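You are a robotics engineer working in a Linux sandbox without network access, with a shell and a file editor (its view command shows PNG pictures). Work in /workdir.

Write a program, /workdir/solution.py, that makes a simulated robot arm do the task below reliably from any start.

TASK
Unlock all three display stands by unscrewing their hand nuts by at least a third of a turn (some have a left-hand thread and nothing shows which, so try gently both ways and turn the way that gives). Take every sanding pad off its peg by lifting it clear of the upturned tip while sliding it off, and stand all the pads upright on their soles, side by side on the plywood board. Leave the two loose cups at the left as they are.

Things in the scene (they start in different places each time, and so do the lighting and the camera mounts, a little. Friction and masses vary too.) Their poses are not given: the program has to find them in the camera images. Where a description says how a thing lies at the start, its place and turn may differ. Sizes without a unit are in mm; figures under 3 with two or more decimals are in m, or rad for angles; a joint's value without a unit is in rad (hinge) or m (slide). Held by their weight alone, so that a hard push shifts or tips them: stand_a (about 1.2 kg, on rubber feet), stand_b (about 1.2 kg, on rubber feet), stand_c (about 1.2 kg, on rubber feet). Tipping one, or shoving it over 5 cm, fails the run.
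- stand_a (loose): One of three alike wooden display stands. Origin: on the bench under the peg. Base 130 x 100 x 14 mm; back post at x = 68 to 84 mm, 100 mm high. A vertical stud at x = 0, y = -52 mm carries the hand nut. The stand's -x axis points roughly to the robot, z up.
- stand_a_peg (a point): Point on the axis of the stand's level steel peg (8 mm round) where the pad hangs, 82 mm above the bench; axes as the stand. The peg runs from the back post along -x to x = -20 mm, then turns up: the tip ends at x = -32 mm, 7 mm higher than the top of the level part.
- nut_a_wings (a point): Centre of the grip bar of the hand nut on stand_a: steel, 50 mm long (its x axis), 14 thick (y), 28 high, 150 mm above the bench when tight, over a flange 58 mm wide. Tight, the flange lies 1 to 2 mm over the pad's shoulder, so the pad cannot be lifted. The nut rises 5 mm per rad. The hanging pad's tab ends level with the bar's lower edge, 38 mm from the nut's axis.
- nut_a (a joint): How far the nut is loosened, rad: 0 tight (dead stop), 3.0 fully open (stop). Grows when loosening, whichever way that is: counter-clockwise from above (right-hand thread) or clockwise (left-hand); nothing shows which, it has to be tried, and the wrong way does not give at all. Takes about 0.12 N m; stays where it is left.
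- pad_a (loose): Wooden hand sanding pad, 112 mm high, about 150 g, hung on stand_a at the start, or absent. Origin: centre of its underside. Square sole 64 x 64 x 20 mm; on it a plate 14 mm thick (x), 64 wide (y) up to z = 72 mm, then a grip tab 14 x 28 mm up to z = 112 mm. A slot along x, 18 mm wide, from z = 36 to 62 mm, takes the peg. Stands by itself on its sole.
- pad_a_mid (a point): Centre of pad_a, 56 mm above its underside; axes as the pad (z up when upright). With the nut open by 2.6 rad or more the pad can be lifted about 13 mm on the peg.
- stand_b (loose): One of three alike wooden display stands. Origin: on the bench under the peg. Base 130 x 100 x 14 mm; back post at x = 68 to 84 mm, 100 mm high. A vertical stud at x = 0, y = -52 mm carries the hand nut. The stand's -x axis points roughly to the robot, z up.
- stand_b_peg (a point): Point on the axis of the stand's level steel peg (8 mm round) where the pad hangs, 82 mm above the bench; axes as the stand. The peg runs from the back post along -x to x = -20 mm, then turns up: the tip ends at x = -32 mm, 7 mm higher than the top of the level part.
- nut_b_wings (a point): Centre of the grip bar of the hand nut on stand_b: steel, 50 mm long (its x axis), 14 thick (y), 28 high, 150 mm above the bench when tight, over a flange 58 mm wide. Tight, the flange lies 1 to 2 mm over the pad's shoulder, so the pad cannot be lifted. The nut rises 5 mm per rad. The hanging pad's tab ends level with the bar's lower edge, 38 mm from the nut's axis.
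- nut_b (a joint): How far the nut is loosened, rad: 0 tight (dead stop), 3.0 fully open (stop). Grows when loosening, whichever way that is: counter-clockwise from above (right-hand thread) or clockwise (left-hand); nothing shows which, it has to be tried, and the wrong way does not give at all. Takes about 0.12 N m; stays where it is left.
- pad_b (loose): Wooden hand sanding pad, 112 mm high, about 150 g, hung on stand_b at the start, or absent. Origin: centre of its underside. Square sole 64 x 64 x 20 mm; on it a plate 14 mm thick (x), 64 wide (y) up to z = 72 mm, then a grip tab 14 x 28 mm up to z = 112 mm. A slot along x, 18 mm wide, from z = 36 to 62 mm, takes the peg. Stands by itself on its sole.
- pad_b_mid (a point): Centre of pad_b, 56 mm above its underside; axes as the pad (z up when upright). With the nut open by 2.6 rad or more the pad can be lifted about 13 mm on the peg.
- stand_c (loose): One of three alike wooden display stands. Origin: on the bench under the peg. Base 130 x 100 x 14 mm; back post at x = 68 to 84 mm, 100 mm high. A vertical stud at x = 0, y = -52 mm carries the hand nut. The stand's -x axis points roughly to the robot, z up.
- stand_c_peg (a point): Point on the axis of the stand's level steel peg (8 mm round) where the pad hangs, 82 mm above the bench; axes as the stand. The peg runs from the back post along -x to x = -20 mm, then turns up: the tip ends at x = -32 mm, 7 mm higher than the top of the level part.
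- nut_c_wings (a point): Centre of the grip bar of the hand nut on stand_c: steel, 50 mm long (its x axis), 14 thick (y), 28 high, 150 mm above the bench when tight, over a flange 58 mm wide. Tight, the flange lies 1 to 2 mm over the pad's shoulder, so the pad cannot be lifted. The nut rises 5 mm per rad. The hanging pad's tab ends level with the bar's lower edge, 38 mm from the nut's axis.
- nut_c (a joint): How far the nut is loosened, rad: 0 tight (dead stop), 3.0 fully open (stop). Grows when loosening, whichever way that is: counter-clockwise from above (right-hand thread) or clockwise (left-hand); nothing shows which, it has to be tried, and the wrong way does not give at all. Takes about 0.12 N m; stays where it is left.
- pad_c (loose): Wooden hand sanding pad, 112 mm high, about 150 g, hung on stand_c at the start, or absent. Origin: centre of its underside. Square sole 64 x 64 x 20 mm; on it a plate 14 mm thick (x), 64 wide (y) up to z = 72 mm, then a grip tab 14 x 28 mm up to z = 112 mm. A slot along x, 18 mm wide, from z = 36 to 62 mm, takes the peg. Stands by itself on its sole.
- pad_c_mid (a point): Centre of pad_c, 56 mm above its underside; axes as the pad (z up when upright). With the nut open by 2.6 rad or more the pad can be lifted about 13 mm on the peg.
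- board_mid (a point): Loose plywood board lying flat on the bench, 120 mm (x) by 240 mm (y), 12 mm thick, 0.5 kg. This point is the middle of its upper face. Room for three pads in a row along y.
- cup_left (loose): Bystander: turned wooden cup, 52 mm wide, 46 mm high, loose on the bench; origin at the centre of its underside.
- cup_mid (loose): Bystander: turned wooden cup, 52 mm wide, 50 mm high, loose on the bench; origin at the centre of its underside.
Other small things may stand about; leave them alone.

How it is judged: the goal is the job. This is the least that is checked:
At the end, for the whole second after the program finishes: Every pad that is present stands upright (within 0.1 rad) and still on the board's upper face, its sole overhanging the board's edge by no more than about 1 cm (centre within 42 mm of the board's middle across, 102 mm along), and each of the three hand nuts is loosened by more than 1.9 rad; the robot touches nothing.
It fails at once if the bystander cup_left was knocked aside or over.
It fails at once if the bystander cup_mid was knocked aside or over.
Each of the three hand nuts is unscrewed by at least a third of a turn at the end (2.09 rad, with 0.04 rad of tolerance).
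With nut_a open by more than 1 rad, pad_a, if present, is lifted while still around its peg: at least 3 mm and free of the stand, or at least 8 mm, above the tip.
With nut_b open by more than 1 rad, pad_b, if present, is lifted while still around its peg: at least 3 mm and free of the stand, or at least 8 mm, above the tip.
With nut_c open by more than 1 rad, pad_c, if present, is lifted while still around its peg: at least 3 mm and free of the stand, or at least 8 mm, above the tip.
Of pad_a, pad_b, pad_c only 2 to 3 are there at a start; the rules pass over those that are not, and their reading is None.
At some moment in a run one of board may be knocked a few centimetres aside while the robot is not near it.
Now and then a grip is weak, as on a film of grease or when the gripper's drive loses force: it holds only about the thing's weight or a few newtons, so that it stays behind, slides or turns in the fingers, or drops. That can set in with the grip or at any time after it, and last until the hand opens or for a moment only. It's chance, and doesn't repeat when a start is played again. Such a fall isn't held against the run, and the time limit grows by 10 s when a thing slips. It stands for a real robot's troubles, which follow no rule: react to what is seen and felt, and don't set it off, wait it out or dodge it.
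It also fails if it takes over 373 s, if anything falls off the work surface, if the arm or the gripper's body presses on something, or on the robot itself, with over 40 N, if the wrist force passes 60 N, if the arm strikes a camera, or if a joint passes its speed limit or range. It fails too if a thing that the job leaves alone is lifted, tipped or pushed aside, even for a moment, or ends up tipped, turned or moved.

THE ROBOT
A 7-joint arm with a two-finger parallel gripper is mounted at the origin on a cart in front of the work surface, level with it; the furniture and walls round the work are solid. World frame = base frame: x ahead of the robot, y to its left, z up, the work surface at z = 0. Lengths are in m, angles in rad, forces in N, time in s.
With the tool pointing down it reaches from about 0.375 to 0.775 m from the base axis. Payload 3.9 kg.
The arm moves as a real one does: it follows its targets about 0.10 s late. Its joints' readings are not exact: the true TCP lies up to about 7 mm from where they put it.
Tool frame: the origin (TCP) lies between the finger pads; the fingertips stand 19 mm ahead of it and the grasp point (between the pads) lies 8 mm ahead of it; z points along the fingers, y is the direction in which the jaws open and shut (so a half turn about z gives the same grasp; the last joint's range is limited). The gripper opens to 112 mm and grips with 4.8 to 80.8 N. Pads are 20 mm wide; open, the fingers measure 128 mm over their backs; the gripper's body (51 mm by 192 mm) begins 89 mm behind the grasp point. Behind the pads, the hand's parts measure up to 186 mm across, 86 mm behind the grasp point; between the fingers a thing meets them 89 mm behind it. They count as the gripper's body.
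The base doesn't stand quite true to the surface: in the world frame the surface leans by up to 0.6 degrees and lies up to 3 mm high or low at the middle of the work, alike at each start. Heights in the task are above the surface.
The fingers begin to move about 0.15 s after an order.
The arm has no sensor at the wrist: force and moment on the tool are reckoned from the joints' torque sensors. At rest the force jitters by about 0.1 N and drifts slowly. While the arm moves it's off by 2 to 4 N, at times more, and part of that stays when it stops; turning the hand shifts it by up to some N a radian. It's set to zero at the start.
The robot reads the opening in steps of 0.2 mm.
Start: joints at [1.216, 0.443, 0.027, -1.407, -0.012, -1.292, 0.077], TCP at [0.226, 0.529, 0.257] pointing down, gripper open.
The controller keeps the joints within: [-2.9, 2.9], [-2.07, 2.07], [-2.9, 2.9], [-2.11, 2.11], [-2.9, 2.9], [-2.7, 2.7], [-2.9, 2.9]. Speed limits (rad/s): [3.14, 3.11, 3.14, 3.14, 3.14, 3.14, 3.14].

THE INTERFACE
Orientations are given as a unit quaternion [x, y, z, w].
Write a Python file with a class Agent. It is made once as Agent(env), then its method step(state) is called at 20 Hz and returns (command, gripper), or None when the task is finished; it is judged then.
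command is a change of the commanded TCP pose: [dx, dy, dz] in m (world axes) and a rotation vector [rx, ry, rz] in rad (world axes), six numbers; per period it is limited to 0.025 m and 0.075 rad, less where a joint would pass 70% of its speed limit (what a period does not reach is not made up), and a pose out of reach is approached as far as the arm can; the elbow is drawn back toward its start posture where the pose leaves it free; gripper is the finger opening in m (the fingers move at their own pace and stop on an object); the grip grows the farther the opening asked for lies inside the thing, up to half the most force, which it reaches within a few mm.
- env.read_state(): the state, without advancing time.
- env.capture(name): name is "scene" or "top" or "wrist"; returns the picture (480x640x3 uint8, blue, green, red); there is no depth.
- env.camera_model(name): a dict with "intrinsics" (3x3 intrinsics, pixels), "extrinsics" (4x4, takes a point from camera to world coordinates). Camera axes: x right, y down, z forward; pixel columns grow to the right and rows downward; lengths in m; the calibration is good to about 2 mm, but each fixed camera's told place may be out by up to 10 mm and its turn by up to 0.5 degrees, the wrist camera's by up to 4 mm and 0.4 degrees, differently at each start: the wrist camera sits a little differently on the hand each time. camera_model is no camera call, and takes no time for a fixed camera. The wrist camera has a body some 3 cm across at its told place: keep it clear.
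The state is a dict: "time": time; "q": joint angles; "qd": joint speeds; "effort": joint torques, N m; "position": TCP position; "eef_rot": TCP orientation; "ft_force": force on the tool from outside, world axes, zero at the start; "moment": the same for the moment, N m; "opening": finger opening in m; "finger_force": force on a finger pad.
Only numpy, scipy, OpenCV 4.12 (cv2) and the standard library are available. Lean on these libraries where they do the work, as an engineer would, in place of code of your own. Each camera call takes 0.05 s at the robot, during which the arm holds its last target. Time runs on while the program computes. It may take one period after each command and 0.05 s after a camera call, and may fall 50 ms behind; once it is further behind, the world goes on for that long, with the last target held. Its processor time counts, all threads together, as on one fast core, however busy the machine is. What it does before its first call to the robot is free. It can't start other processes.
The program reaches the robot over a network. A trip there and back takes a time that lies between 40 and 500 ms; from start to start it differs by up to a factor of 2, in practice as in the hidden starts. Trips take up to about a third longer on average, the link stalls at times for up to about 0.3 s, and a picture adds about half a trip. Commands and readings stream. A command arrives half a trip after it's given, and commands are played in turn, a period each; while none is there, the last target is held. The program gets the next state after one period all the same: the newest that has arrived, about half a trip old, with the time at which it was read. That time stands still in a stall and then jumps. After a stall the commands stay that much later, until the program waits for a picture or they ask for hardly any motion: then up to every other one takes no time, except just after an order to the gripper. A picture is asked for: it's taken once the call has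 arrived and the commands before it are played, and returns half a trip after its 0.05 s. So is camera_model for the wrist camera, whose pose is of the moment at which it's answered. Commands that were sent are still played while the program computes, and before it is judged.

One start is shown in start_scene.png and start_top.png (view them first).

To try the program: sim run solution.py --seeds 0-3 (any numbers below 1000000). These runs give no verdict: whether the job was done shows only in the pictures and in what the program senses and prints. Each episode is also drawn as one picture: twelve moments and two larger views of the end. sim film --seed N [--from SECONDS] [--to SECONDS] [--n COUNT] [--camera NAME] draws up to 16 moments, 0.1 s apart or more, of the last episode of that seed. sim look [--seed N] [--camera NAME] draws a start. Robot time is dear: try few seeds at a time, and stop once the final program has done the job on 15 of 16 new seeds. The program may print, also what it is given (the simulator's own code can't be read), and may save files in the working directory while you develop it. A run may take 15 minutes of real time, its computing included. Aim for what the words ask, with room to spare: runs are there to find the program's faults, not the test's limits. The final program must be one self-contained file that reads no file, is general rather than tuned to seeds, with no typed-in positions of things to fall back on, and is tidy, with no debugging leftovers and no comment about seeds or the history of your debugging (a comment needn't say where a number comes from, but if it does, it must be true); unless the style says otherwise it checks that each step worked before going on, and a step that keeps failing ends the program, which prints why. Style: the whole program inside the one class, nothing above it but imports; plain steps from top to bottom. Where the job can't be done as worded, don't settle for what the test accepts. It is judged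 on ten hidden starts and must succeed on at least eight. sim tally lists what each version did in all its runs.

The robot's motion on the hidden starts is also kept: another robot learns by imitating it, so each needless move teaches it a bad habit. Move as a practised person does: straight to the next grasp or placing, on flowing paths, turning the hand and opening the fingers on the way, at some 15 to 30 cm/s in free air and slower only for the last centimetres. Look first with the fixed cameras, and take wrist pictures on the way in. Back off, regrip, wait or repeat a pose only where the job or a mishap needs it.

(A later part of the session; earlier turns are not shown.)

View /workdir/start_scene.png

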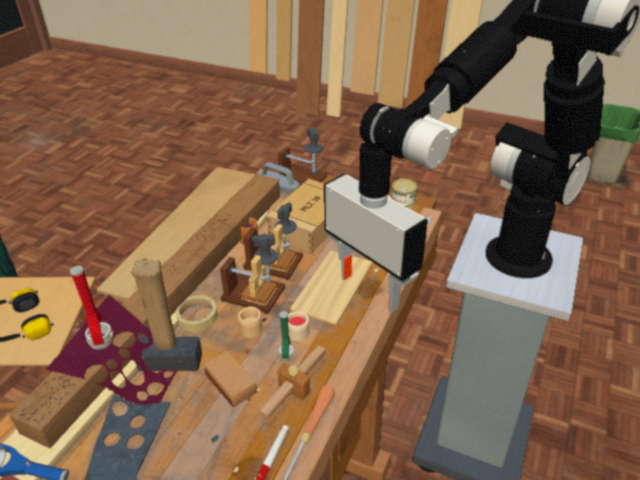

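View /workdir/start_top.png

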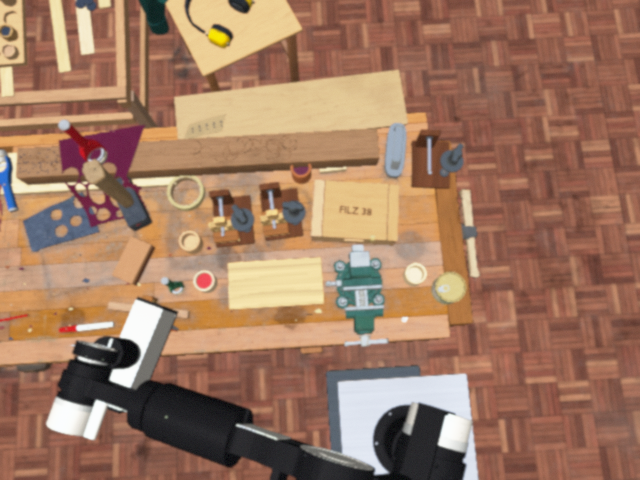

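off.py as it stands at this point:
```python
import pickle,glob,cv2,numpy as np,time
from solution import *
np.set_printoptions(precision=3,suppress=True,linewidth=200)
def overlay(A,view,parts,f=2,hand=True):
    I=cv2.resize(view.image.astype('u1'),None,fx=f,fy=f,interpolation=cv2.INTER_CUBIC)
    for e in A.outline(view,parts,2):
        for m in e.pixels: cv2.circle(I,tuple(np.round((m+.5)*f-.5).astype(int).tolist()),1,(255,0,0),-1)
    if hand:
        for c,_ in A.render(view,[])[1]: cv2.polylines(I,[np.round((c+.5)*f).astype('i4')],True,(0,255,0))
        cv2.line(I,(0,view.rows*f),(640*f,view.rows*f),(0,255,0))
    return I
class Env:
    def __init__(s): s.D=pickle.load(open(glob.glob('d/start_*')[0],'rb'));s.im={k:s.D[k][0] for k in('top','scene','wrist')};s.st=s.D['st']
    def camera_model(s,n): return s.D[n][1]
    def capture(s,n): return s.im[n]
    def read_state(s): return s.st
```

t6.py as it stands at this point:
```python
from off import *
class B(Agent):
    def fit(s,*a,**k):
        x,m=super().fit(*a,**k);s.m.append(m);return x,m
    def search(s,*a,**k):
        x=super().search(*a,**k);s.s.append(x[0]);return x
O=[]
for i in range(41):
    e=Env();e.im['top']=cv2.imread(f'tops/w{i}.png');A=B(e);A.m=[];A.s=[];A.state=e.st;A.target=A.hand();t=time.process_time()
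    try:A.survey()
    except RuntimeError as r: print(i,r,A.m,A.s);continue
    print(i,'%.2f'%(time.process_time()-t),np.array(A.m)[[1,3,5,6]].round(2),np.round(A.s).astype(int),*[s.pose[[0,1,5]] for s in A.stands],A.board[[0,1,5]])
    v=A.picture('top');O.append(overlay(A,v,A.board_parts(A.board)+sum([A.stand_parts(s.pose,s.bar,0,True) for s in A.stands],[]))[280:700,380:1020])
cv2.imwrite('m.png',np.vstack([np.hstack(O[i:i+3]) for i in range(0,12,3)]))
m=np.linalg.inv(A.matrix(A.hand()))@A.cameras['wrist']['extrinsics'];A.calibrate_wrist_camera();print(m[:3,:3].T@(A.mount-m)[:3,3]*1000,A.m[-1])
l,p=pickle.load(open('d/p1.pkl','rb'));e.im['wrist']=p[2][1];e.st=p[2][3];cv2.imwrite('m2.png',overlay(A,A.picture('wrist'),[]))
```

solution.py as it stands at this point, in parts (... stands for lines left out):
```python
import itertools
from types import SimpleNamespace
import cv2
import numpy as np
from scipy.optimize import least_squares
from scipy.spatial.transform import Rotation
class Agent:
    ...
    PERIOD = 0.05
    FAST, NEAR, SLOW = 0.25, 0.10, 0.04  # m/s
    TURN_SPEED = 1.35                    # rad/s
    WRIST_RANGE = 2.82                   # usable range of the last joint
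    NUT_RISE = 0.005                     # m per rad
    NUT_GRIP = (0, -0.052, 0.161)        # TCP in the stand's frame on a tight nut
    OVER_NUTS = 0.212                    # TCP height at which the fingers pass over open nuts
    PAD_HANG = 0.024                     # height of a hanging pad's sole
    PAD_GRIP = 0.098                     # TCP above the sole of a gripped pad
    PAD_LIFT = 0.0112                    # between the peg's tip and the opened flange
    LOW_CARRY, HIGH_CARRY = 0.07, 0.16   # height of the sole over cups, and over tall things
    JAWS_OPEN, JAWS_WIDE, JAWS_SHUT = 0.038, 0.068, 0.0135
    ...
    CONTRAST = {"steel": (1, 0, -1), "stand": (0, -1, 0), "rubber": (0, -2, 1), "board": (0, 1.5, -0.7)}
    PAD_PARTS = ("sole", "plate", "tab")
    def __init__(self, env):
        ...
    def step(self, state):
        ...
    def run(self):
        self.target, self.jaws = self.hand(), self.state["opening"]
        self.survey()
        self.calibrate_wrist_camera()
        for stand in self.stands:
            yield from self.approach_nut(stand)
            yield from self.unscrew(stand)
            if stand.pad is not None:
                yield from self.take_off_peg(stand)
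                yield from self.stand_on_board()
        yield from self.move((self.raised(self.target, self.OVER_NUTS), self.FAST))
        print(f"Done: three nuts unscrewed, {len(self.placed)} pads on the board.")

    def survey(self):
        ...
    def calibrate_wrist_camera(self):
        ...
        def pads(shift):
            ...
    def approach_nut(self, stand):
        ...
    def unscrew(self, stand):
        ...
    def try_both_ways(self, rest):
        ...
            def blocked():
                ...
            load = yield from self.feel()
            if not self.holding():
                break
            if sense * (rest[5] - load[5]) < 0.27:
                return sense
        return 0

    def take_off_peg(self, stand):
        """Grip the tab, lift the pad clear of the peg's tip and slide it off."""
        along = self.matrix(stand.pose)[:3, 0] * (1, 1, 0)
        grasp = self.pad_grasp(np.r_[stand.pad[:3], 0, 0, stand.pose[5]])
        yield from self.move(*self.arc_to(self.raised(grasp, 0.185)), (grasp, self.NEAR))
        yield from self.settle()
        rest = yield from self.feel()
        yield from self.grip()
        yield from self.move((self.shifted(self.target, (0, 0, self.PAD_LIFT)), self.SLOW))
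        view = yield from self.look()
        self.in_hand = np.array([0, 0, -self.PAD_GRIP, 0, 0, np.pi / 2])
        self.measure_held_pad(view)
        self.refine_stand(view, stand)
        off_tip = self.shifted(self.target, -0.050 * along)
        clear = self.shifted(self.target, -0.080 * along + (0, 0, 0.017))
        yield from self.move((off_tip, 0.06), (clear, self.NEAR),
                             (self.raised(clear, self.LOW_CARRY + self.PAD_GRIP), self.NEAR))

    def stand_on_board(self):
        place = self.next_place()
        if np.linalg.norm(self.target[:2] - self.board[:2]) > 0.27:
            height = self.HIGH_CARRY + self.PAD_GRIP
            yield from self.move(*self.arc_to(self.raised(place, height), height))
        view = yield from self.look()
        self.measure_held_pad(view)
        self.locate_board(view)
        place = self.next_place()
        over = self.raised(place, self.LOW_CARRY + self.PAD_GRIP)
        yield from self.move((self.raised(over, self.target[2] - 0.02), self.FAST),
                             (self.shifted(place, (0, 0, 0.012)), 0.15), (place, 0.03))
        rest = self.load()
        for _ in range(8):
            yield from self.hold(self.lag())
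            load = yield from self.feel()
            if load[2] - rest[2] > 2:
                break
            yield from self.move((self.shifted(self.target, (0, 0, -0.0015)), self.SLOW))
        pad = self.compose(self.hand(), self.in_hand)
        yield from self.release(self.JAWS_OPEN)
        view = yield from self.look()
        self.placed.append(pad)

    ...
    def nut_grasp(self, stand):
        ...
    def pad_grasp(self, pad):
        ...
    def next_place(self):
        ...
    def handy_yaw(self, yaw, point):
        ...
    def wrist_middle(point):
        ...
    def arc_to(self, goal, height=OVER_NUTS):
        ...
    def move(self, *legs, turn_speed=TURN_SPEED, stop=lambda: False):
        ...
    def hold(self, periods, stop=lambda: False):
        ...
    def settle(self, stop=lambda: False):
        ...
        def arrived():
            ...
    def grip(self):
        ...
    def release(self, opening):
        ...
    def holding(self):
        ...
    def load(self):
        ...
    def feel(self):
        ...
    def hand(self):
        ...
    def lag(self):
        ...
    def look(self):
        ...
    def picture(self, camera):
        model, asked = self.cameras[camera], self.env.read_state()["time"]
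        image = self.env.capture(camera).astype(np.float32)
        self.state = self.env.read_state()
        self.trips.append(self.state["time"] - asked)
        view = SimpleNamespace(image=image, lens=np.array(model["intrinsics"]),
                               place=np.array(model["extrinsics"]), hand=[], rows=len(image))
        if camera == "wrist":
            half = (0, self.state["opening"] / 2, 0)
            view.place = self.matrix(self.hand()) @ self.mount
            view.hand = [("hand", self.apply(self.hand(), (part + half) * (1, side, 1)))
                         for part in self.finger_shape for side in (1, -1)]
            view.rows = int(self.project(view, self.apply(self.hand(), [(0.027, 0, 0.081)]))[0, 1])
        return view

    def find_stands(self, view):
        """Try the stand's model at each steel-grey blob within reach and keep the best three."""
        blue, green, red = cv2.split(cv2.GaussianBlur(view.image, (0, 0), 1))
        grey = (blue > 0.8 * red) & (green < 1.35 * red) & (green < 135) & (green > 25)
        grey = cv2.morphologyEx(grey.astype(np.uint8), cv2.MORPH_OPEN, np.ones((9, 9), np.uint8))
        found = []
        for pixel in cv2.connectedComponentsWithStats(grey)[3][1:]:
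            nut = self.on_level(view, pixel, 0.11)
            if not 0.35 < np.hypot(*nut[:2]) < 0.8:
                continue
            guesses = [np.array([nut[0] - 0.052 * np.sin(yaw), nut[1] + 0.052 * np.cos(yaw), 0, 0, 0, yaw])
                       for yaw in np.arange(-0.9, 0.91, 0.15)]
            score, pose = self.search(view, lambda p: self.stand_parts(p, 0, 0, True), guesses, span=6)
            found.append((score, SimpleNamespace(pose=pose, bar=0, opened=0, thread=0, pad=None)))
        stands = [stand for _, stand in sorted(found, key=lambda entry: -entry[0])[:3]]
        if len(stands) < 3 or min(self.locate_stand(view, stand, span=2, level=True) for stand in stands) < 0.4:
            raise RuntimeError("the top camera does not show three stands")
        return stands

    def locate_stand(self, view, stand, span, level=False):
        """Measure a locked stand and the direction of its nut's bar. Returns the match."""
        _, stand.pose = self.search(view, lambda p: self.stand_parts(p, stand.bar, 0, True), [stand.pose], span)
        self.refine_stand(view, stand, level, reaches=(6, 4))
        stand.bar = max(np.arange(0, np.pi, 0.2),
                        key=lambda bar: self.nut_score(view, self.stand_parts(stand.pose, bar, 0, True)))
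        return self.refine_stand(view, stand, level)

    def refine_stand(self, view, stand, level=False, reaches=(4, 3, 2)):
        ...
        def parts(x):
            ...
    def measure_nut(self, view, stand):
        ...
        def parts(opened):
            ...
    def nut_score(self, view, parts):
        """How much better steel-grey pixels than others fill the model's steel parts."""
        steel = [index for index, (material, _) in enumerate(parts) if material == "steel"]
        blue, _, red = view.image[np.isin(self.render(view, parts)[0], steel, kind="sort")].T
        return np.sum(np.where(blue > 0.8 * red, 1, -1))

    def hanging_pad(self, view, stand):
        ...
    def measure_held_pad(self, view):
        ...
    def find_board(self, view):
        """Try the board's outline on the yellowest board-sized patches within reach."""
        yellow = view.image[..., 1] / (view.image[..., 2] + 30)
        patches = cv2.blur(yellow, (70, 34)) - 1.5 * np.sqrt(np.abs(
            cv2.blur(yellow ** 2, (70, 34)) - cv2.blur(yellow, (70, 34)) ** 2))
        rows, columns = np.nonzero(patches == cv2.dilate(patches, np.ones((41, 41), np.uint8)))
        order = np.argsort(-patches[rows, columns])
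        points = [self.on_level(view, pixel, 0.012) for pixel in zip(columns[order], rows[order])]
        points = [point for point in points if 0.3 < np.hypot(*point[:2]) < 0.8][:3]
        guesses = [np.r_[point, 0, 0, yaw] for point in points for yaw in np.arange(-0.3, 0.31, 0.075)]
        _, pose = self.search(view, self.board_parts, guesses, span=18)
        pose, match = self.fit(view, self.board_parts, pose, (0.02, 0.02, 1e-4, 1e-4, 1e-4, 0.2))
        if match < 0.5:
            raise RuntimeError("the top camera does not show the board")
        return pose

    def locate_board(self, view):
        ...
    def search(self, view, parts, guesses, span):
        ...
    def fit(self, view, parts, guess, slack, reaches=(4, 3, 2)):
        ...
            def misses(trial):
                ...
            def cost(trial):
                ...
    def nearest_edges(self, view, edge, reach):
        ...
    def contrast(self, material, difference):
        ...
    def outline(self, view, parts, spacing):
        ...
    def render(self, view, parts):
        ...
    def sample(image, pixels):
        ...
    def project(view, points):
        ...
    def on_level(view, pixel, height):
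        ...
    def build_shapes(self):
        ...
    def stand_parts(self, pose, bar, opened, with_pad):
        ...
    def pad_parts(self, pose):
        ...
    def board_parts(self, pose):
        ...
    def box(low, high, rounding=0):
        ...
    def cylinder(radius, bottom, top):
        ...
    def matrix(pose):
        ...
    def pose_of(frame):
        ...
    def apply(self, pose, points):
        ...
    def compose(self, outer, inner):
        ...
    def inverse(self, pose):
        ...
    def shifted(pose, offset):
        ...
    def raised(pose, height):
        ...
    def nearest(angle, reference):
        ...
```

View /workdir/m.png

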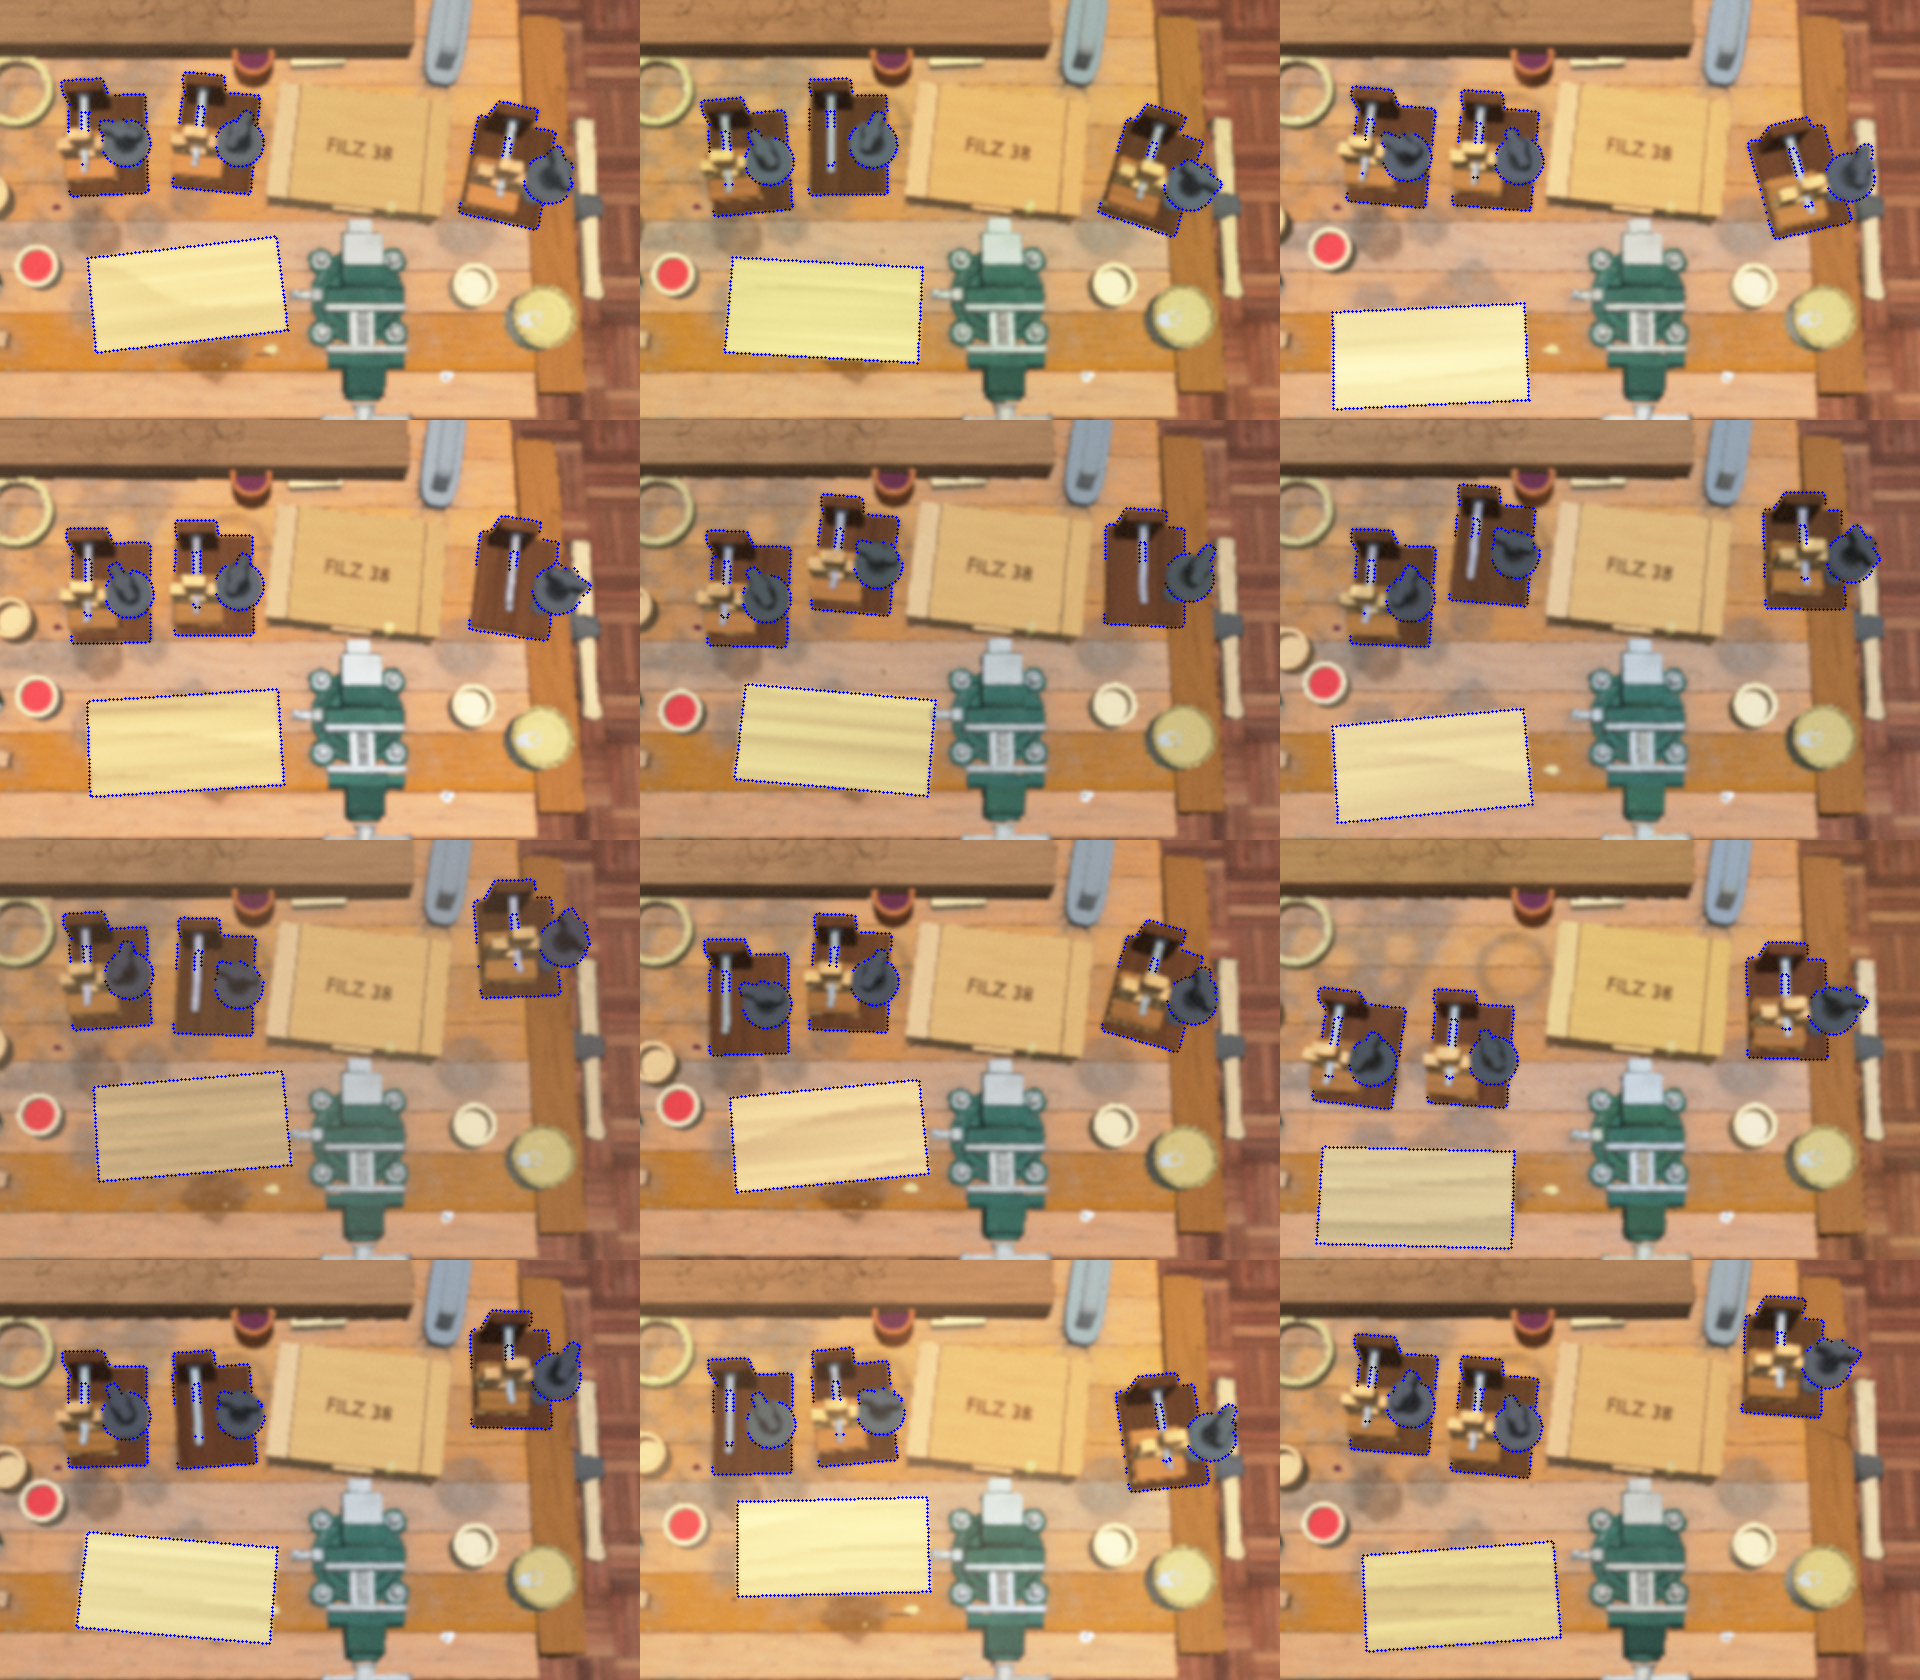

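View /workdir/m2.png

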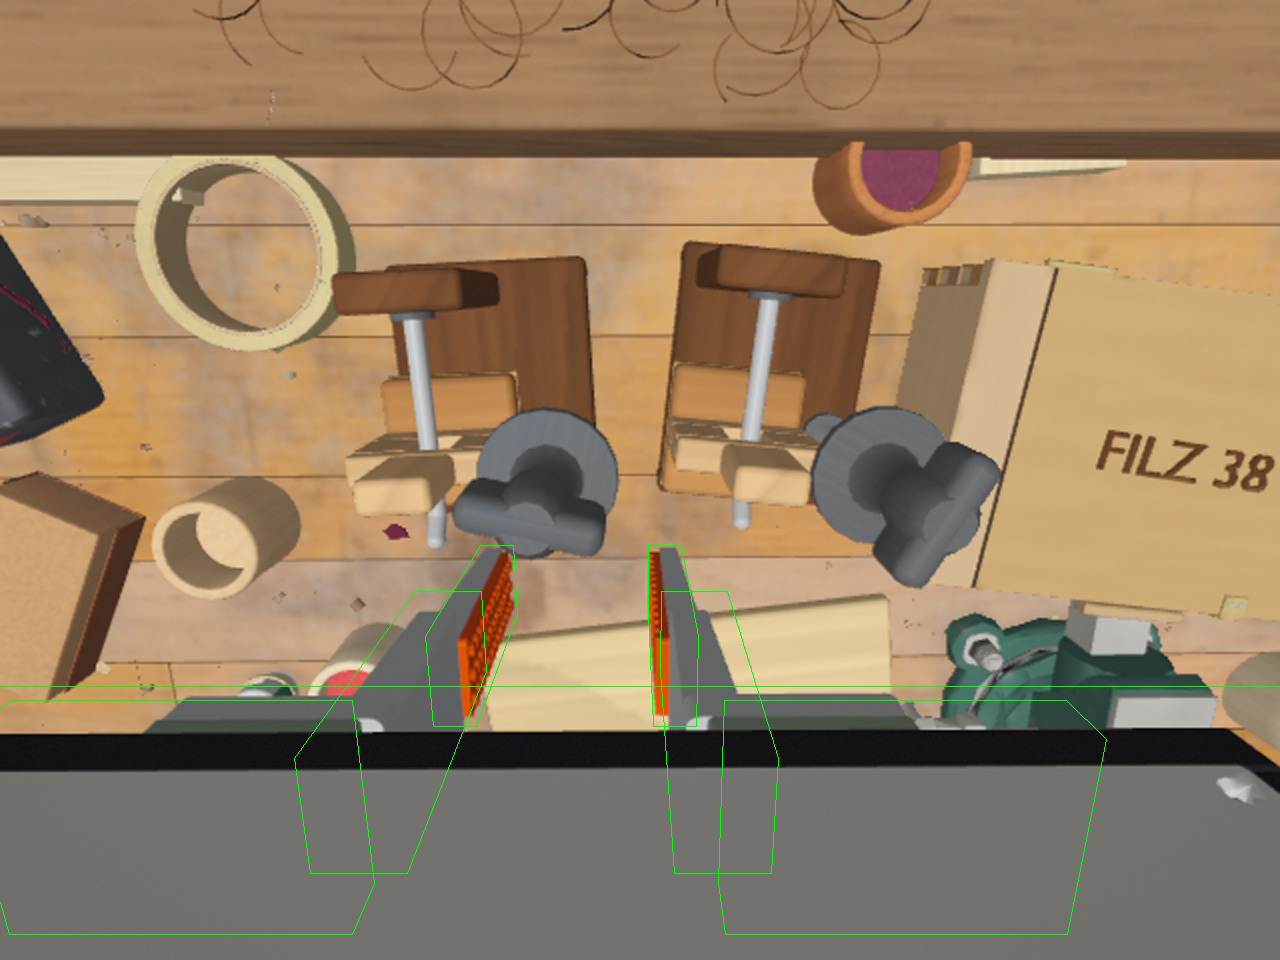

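```bash
cd /workdir; cat > t7.py <<'E'
from off import *
e=Env();A=Agent(e);A.state=e.st;A.calibrate_wrist_camera();top=A.picture('top')
l,p=pickle.load(open('d/p1.pkl','rb'));V={}
for i in (1,2,3,4,7,8,9): e.im['wrist']=p[i][1];e.st=p[i][3];V[i]=A.picture('wrist')
O=[]
for i in (3,4,7,8):
    v=V[i];I=cv2.resize(v.image.astype('u1'),None,fx=5,fy=5,interpolation=cv2.INTER_CUBIC);c=A.on_level(V[7],(320,208),.05)
    for z in (0,50): cv2.polylines(I,[np.round(A.project(v,A.cylinder(26,z,z)[:32]+[*c[:2],-.001])*5+2).astype('i4')],True,(255,0,0))
    O.append(cv2.getRectSubPix(I,(480,480),tuple(np.clip(A.project(v,c[None]-[0,0,.025])[0]*5,0,3199).tolist())))
print(c,A.on_level(top,(427,282),.05))
for i,ps in((2,[.566,.291,0,0,0,-.09]),(4,[.53,-.076,0,0,0,-.22]),(7,[.53,-.076,0,0,0,-.22]),(1,[.557,.427,0,0,0,.05])):
    v=V[i];s=SimpleNamespace(pose=np.array(ps),bar=0,opened=0,thread=0);t=time.time();print(A.locate_stand(v,s,30),s.pose*1000,s.bar,time.time()-t)
    I=cv2.resize(v.image.astype('u1'),None,fx=10,fy=10,interpolation=cv2.INTER_CUBIC)
    P=A.project(v,A.apply(s.pose,A.box((-36,-4,85),(-28,4,93),4)))*10+4.5
    cv2.polylines(I,[cv2.convexHull(P.astype('i4'))],True,(255,0,0));O.append(cv2.getRectSubPix(I,(480,480),tuple(P.mean(0).tolist())))
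cv2.imwrite('m.png',np.vstack([np.hstack(O[:4]),np.hstack(O[4:])]))
E
python3 t7.py
```

View /workdir/m.png

```text
[ 0.402 -0.045  0.05 ] [ 0.402 -0.049  0.05 ]
0.966183574879227 [565.741 293.001  -3.153  12.264   1.969 -98.145] 2.750112220895364 0.32002782821655273
0.9565217391304348 [ 532.092  -76.318   -2.48    13.76    -2.031 -227.368] 0.5047034862121194 0.3159761428833008
0.9313725490196079 [ 532.026  -75.305   -1.969   14.141   -2.102 -225.709] 0.4950336071625754 0.31786680221557617
0.9644670050761421 [556.242 429.757   0.308   9.374   6.638  48.972] 1.2965458980892006 0.3099684715270996
```

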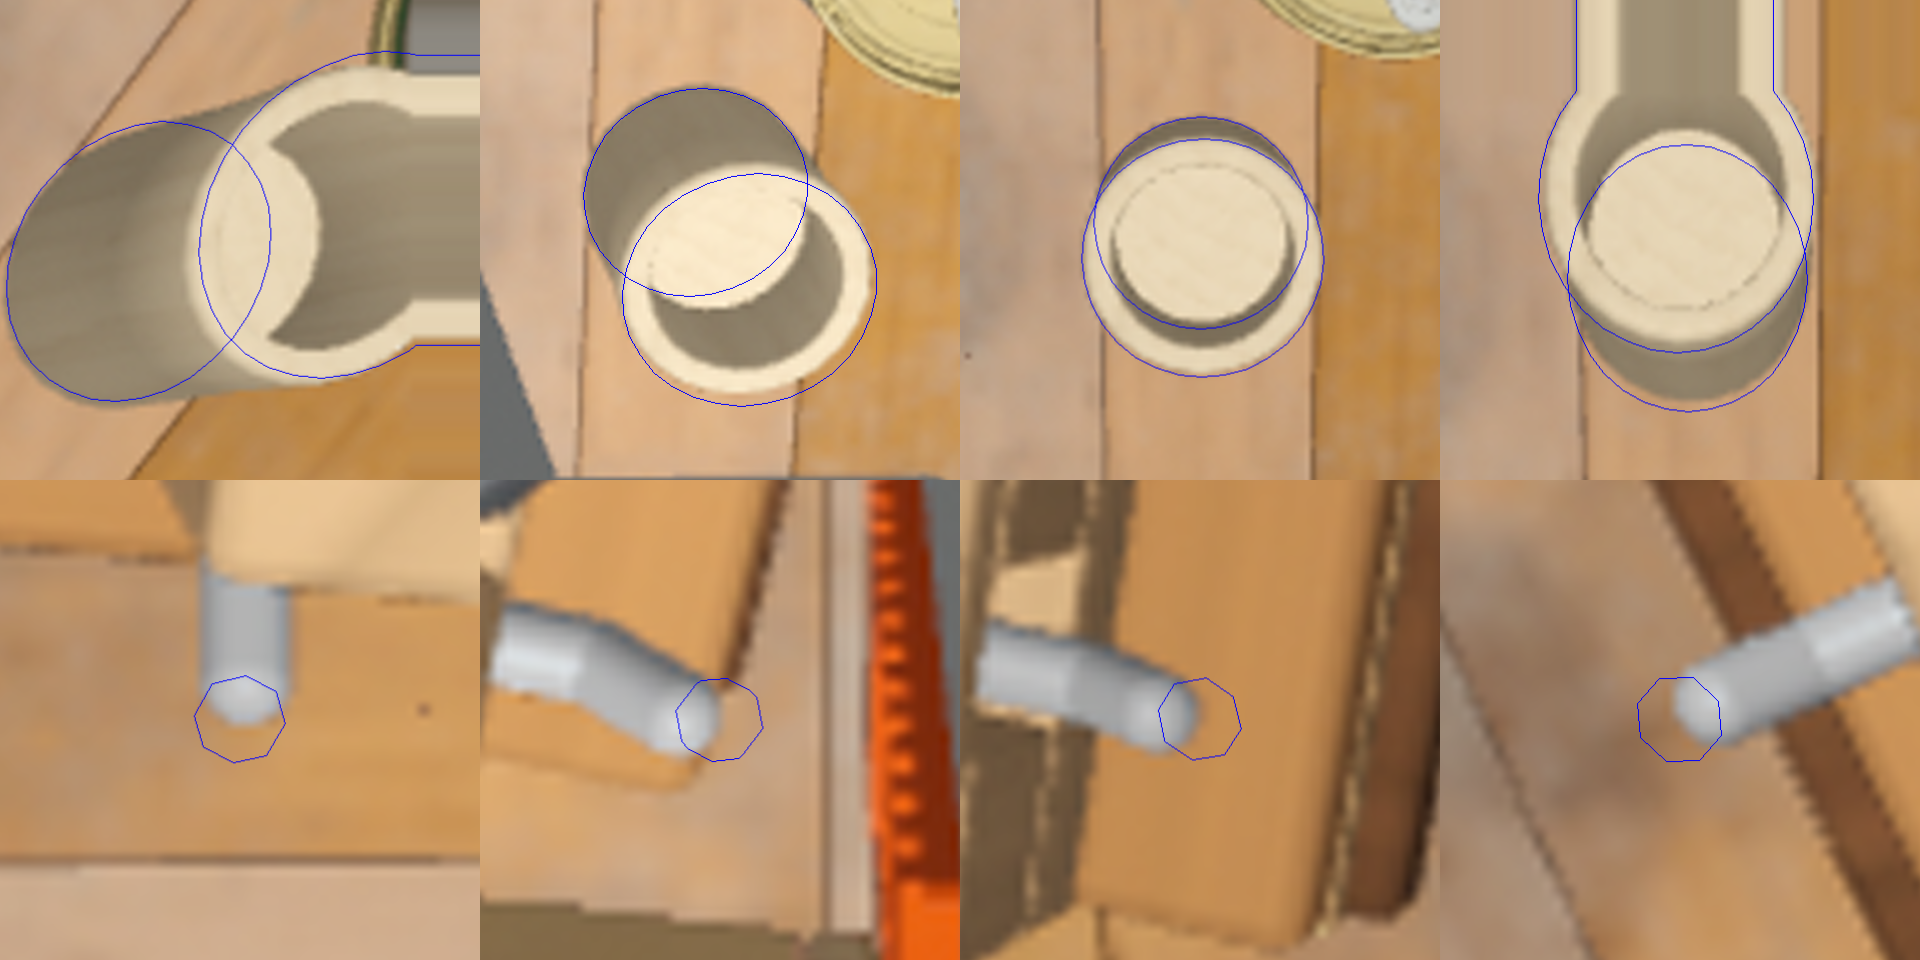

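```bash
cd /workdir; python3 - <<'E'
s=open('solution.py').read()
def rep(a,b):
    global s
    assert s.count(a)==1,a
    s=s.replace(a,b)
def between(a,b,c):
    global s
    i=s.index(a);j=s.index(b,i);s=s[:i]+c+s[j:]
between('        """Try the stand\'s model','    def locate_stand','''        """Try the stand's model at the most steel-like spots within reach until three fit."""
        blue, green, red = cv2.split(view.image)
        steely = cv2.GaussianBlur(-np.abs(blue - red) - np.abs(green - red) - np.abs(green - 80) / 2, (0, 0), 4)
        stands = []
        for nut in self.peaks(view, steely, 0.11)[:20]:
            guesses = [np.array([nut[0] - 0.052 * np.sin(yaw), nut[1] + 0.052 * np.cos(yaw), 0, 0, 0, yaw])
                       for yaw in np.arange(-0.9, 0.91, 0.15)]
            score, pose = self.search(view, lambda p: self.stand_parts(p, 0, 0, True), guesses, span=12)
            stand = SimpleNamespace(pose=pose, bar=0, opened=0, thread=0, pad=None)
            new = all(np.linalg.norm(pose[:2] - other.pose[:2]) > 0.06 for other in stands)
            if new and score > 15 and self.locate_stand(view, stand, span=2, level=True) > 0.55:
                stands.append(stand)
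            if len(stands) == 3:
                return stands
        raise RuntimeError("the top camera does not show three stands")

    def peaks(self, view, likeness, height):
        """Points within reach where a likeness map has a local maximum, best first."""
        rows, columns = np.nonzero(likeness == cv2.dilate(likeness, np.ones((25, 25), np.uint8)))
        order = np.argsort(-likeness[rows, columns])[:150]
        points = [self.on_level(view, pixel, height) for pixel in zip(columns[order], rows[order])]
        return [point for point in points if 0.3 < np.hypot(*point[:2]) < 0.8]

''')
between('        patches = cv2.blur','        guesses = [np.r_[point','''        mean = cv2.blur(yellow, (70, 34))
        spread = np.sqrt(np.abs(cv2.blur(yellow ** 2, (70, 34)) - mean ** 2))
        points = self.peaks(view, mean - 1.5 * spread, 0.012)[:4]
''')
between('        steel = [index','        return np.sum(np.where','''        steel = np.zeros(256, np.uint8)
        steel[:len(parts)] = [material == "steel" for material, _ in parts]
        blue, _, red = view.image.reshape(-1, 3)[np.flatnonzero(cv2.LUT(self.render(view, parts)[0], steel) > 0)].T
''')
rep("blue > 0.8 * red, 1","blue > 0.77 * red, 1")
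between('        off_tip =','    def stand_on_board','''        way_out = ((0.028, 0.0115, 0.06), (0.040, 0.025, 0.06), (0.050, 0.030, 0.08), (0.069, 0.035, 0.1),
                   (0.073, self.LOW_CARRY - self.PAD_HANG, 0.1))
        yield from self.move(*((self.shifted(grasp, -slide * along + (0, 0, lift)), speed)
                               for slide, lift, speed in way_out))

''')
rep("(0.027, 0, 0.081)","(0.0235, 0, 0.082)")
open('solution.py','w').write(s)
E
cat > hook.txt <<'E'

import pickle, sys, time, os
np.set_printoptions(precision=3,suppress=True,linewidth=200)
Base=Agent
class Agent(Base):
    def __init__(s,env):
        s.L=[];s.P=[];s.F=[];s.saved=0
        super().__init__(env);s.id='%d_%d'%(s.cameras['top']['intrinsics'][0,0]*100,time.time()%100000);print('ID',s.id)
    def where(s):
        g=s.script;n=[]
        while g is not None: n.append(g.__name__);g=g.gi_yieldfrom
        return '/'.join(n[1:])
    def step(s,st):
        try:o=super().step(st)
        except Exception:
            import traceback;print(traceback.format_exc());o=None
        s.L.append((st,s.target.copy(),s.jaws,s.where()))
        if o is None or st['time']>s.saved+1e9:
            pickle.dump((s.L,s.P,s.F,s.cameras,s.mount),open('/workdir/d/r%s.pkl'%s.id,'wb'));print('lag',s.lag())
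        return o
    def picture(s,c):
        v=super().picture(c);v.n=len(s.P);d=dict(vars(v));d['image']=v.image.astype('u1');d['st']=s.state;s.P.append(d);return v
    def fit(s,view,parts,*a,**k):
        x,m=super().fit(view,parts,*a,**k);f=sys._getframe(1);n=f.f_code.co_name
        if n=='refine_stand':
            n=f.f_back.f_code.co_name;st=f.f_locals['stand']
            if f.f_locals['level'] or len(f.f_locals['reaches'])==2: return x,m
            n+=' th%d op%.2f'%(st.thread,st.opened+st.thread*x[6])
        s.F.append((view.n,n,parts(x),x,m));print('%.1f #%d'%(s.state['time'],view.n),n,(x*1000).round(1),'%.2f'%m);return x,m
    def feel(s):
        f=sys._getframe(1);n=f.f_code.co_name;l=yield from super().feel()
        if n not in('unscrew','take_off_peg') and 'rest' in f.f_locals: print('%.1f   feel'%s.state['time'],n,f.f_locals.get('sense',''),(l-f.f_locals['rest']).round(2),'ff %.1f'%s.state['finger_force'])
        return l
E
cat > go.sh <<'E'
cat solution.py hook.txt $2 > dev.py; sim run dev.py --seeds $1
E
cat > show.py <<'E'
from off import *
import sys,os
f=sorted(glob.glob('d/r%s*'%sys.argv[1]),key=os.path.getmtime)[-1];L,P,F,C,M=pickle.load(open(f,'rb'));A=Agent(Env())
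if sys.argv[2]=='log':
    for st,t,j,w in L[::int(sys.argv[5])]:
        if float(sys.argv[3])<=st['time']<=float(sys.argv[4]):
            A.state=st;h=A.hand();print('%.2f'%st['time'],(h[:3]*1e3).round(1),'%.3f/%.3f z%.1f q7 %.2f'%(h[5],t[5],t[2]*1e3,st['q'][6]),'g %.1f %.0f'%(st['opening']*1e3,st['finger_force']),st['ft_force'].round(1),'%.2f'%st['moment'][2],w)
else:
    O=[]
    for n in map(int,sys.argv[2:]):
        v=SimpleNamespace(**P[n]);I=overlay(A,v,[],hand=False)
        for k,name,parts,x,m in F:
            if k==n:
                for e in A.outline(v,parts,3):
                    for q in e.pixels: cv2.circle(I,tuple(np.round(q*2+.5).astype(int).tolist()),1,(255,0,0),-1)
        O.append(I[:740,140:1140])
    if len(O)%2:O.append(O[0]*0)
    cv2.imwrite('m.png',np.vstack([np.hstack(O[i:i+2]) for i in range(0,len(O),2)]))
E
python3 t6.py | cut -c1-70; time sh go.sh 0
```

```text
0 1.18 [0.87 0.94 0.89 0.99] [23 23  6 24 24 22 22 25] [0.568 0.423 0.
1 1.74 [0.91 0.93 0.95 1.  ] [ 9  7 10 21 21  6  7 24 24  6 23 23 26] 
2 1.74 [0.93 0.88 0.95 1.  ] [ 8  6 10  7 10  9 10  8  6 24 24 22 22 2
3 1.37 [0.95 0.83 0.96 0.95] [ 6 11 10 23 23 22 22  9 25 25 23] [0.532
4 1.28 [0.9  0.96 0.98 0.98] [ 6 11  9 22 22 23 23 24 24 25] [ 0.528  
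5 1.54 [0.9  0.91 0.91 1.  ] [10  8  5 25 25 22 22  8  7  9 23 23 25] 
6 1.25 [0.87 0.88 0.96 0.95] [10  6  8 23 23 23 23 22 22 21] [0.577 0.
7 1.19 [0.96 0.98 0.89 1.  ] [ 7 10 11 23 23 22 22 23 23 26] [0.543 0.
8 1.32 [0.82 0.94 0.97 1.  ] [ 9  8 23 23  9  6 25 25 24 24 24] [ 0.48
9 1.14 [0.94 0.89 0.89 0.98] [ 7  9  9 23 23 24 24 23 23 26] [0.553 0.
10 1.21 [0.94 0.86 0.97 1.  ] [10 23 23  9 22 22  6 23 23 25] [0.544 0
11 1.22 [0.93 0.92 0.92 0.99] [ 6 10 23 24 22 22 24 24 26] [ 0.574  0.
12 1.07 [0.9  0.93 0.92 0.99] [ 6 11 23 24 23 22 10 24 24 26] [0.569 0
13 1.11 [0.91 0.95 0.86 0.99] [22 22 24 24 10  6 22 22 24] [ 0.577  0.
14 1.12 [0.89 0.91 0.86 0.98] [10 24 24 22 23 21 21 25] [0.525 0.419 0
15 1.23 [0.9  0.9  0.86 0.99] [10 10 22 22 24 24  9 23 23 25] [ 0.572 
16 1.24 [0.92 0.9  0.89 1.  ] [ 6  9 24 24 23 23 23 23 26] [0.558 0.41
17 1.03 [0.98 0.96 0.92 0.98] [23 23 23 23 21 21 24] [ 0.538  0.42  -0
18 1.34 [0.92 0.91 0.9  1.  ] [ 6  9 22 22 24 24 10 23 23 26] [0.576 0
19 1.38 [0.93 0.94 0.94 1.  ] [23 23 23 24 10  5  5  8 22 22 26] [ 0.5
20 1.60 [0.89 0.9  0.95 1.  ] [23 23 24 24 10  5  9  9 11  6  6 19 20 
21 1.37 [0.95 0.91 0.9  1.  ] [ 6 10 23 23  7  8 22 22 24 24 25] [0.57
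22 1.74 [0.84 0.92 0.93 1.  ] [ 6  6 10 10  8  9  9 24 24  8 23 23 24 
23 1.07 [0.87 0.93 0.94 1.  ] [23 23 24 24 23 23 26] [ 0.576  0.419 -0
24 1.52 [0.93 0.94 0.84 0.97] [ 7 23 23  9 10 10  9  9 23 23 24 24 26]
25 1.18 [0.97 0.95 0.92 0.97] [23 23  6 22 22 21 21 23] [0.527 0.416 0
26 1.17 [0.88 0.87 0.9  0.98] [10 23 23 21 21 24 24 25] [ 0.559  0.431
27 1.19 [0.94 0.94 0.95 1.  ] [ 7 23 23 24 24 22 23 26] [0.526 0.418 0
28 1.27 [0.89 0.92 0.84 0.98] [ 6  9 23 23 23 23 23 23 25] [0.542 0.42
29 1.11 [0.91 0.9  0.98 0.98] [23 23 23 23 24 24 25] [ 0.573  0.43  -0
30 1.12 [0.98 0.91 0.84 1.  ] [24 24 22 22  9 23 22 24] [0.491 0.417 0
31 1.60 [0.93 0.94 0.86 0.99] [ 6  6  8  9 24 24 24 24  8  9 23 23 25]
32 1.37 [0.97 0.92 0.84 1.  ] [ 6  9 24 23 24 24 23 23 25] [0.535 0.42
33 1.08 [0.9  0.93 0.83 0.99] [23 23 25 25 22 22 26] [0.556 0.419 0.00
34 1.23 [0.94 0.96 0.94 0.97] [ 9  7  9 24 24 23 23 21 20 26] [0.59  0
35 1.24 [0.93 0.99 0.96 1.  ] [ 6  7  7 23 23 23 22 24 24 25] [ 0.585 
36 1.19 [0.93 0.87 0.94 0.99] [22 22  6 23 23 23 23 25] [ 0.562  0.419
37 1.22 [0.94 0.92 0.89 1.  ] [ 7 10 23 23 24 23 24 24 25] [ 0.568  0.
38 1.28 [0.94 0.83 0.88 1.  ] [ 6 22 22 22 22 24 24 25] [ 0.566  0.431
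39 1.53 [0.89 0.91 0.96 0.99] [11  6 10 10  9 22 20 25 25  8  7 23 23 
40 1.57 [0.95 0.88 0.93 1.  ] [ 8 10  7  8 23 23 21 21 10  7  6 24 24 
[-1.216 -2.725  2.403] 0.9333333333333333
seed 0: ran (15.87 s, 0.54 s of it while the program computed)
  peaks (forces smoothed over 0.04 s; joint_speed as a share of its limit): {'wrist_N': 20.2, 'joint_speed': 0.42}
  printed:
    ID 56218_18107
    0.4 #0 find_board [399.2 302.7  12.   -0.    0.  106.5] 0.99
    1.0 #1 calibrate_wrist_camera [-2.4 -1.2  2.7] 0.94
    3.4 #2 locate_stand th0 op0.00 [555.2 429.9  -0.4   7.7   7.9  51.8  97.8] 0.99
    6.2   feel try_both_ways -1 [ 0.76  2.84  2.63  0.65 -0.08  0.44] ff 19.1
    7.3   feel try_both_ways 1 [-4.83 -0.75 16.59 -0.23  1.31 -0.28] ff 18.2
    8.3 #3 measure_nut th0 op0.00 [556.7 430.1   0.4   9.5   7.4  16.5  85.3] 0.90
    11.6   feel try_both_ways -1 [-2.71 -0.1  -7.57 -0.11  0.77  0.13] ff 18.0
    14.4 #4 measure_nut th-1 op2.45 [559.9 437.8  -7.5  14.6   6.6  35.7 245.7] 0.14
    Stopped: a stand is not where it was before its nut was turned
    lag 8
seed 0 drawn, picture: /workdir/pics/film_4_0.png
1 run

real	1m8.320s
user	0m0.062s
sys	0m0.056s
```

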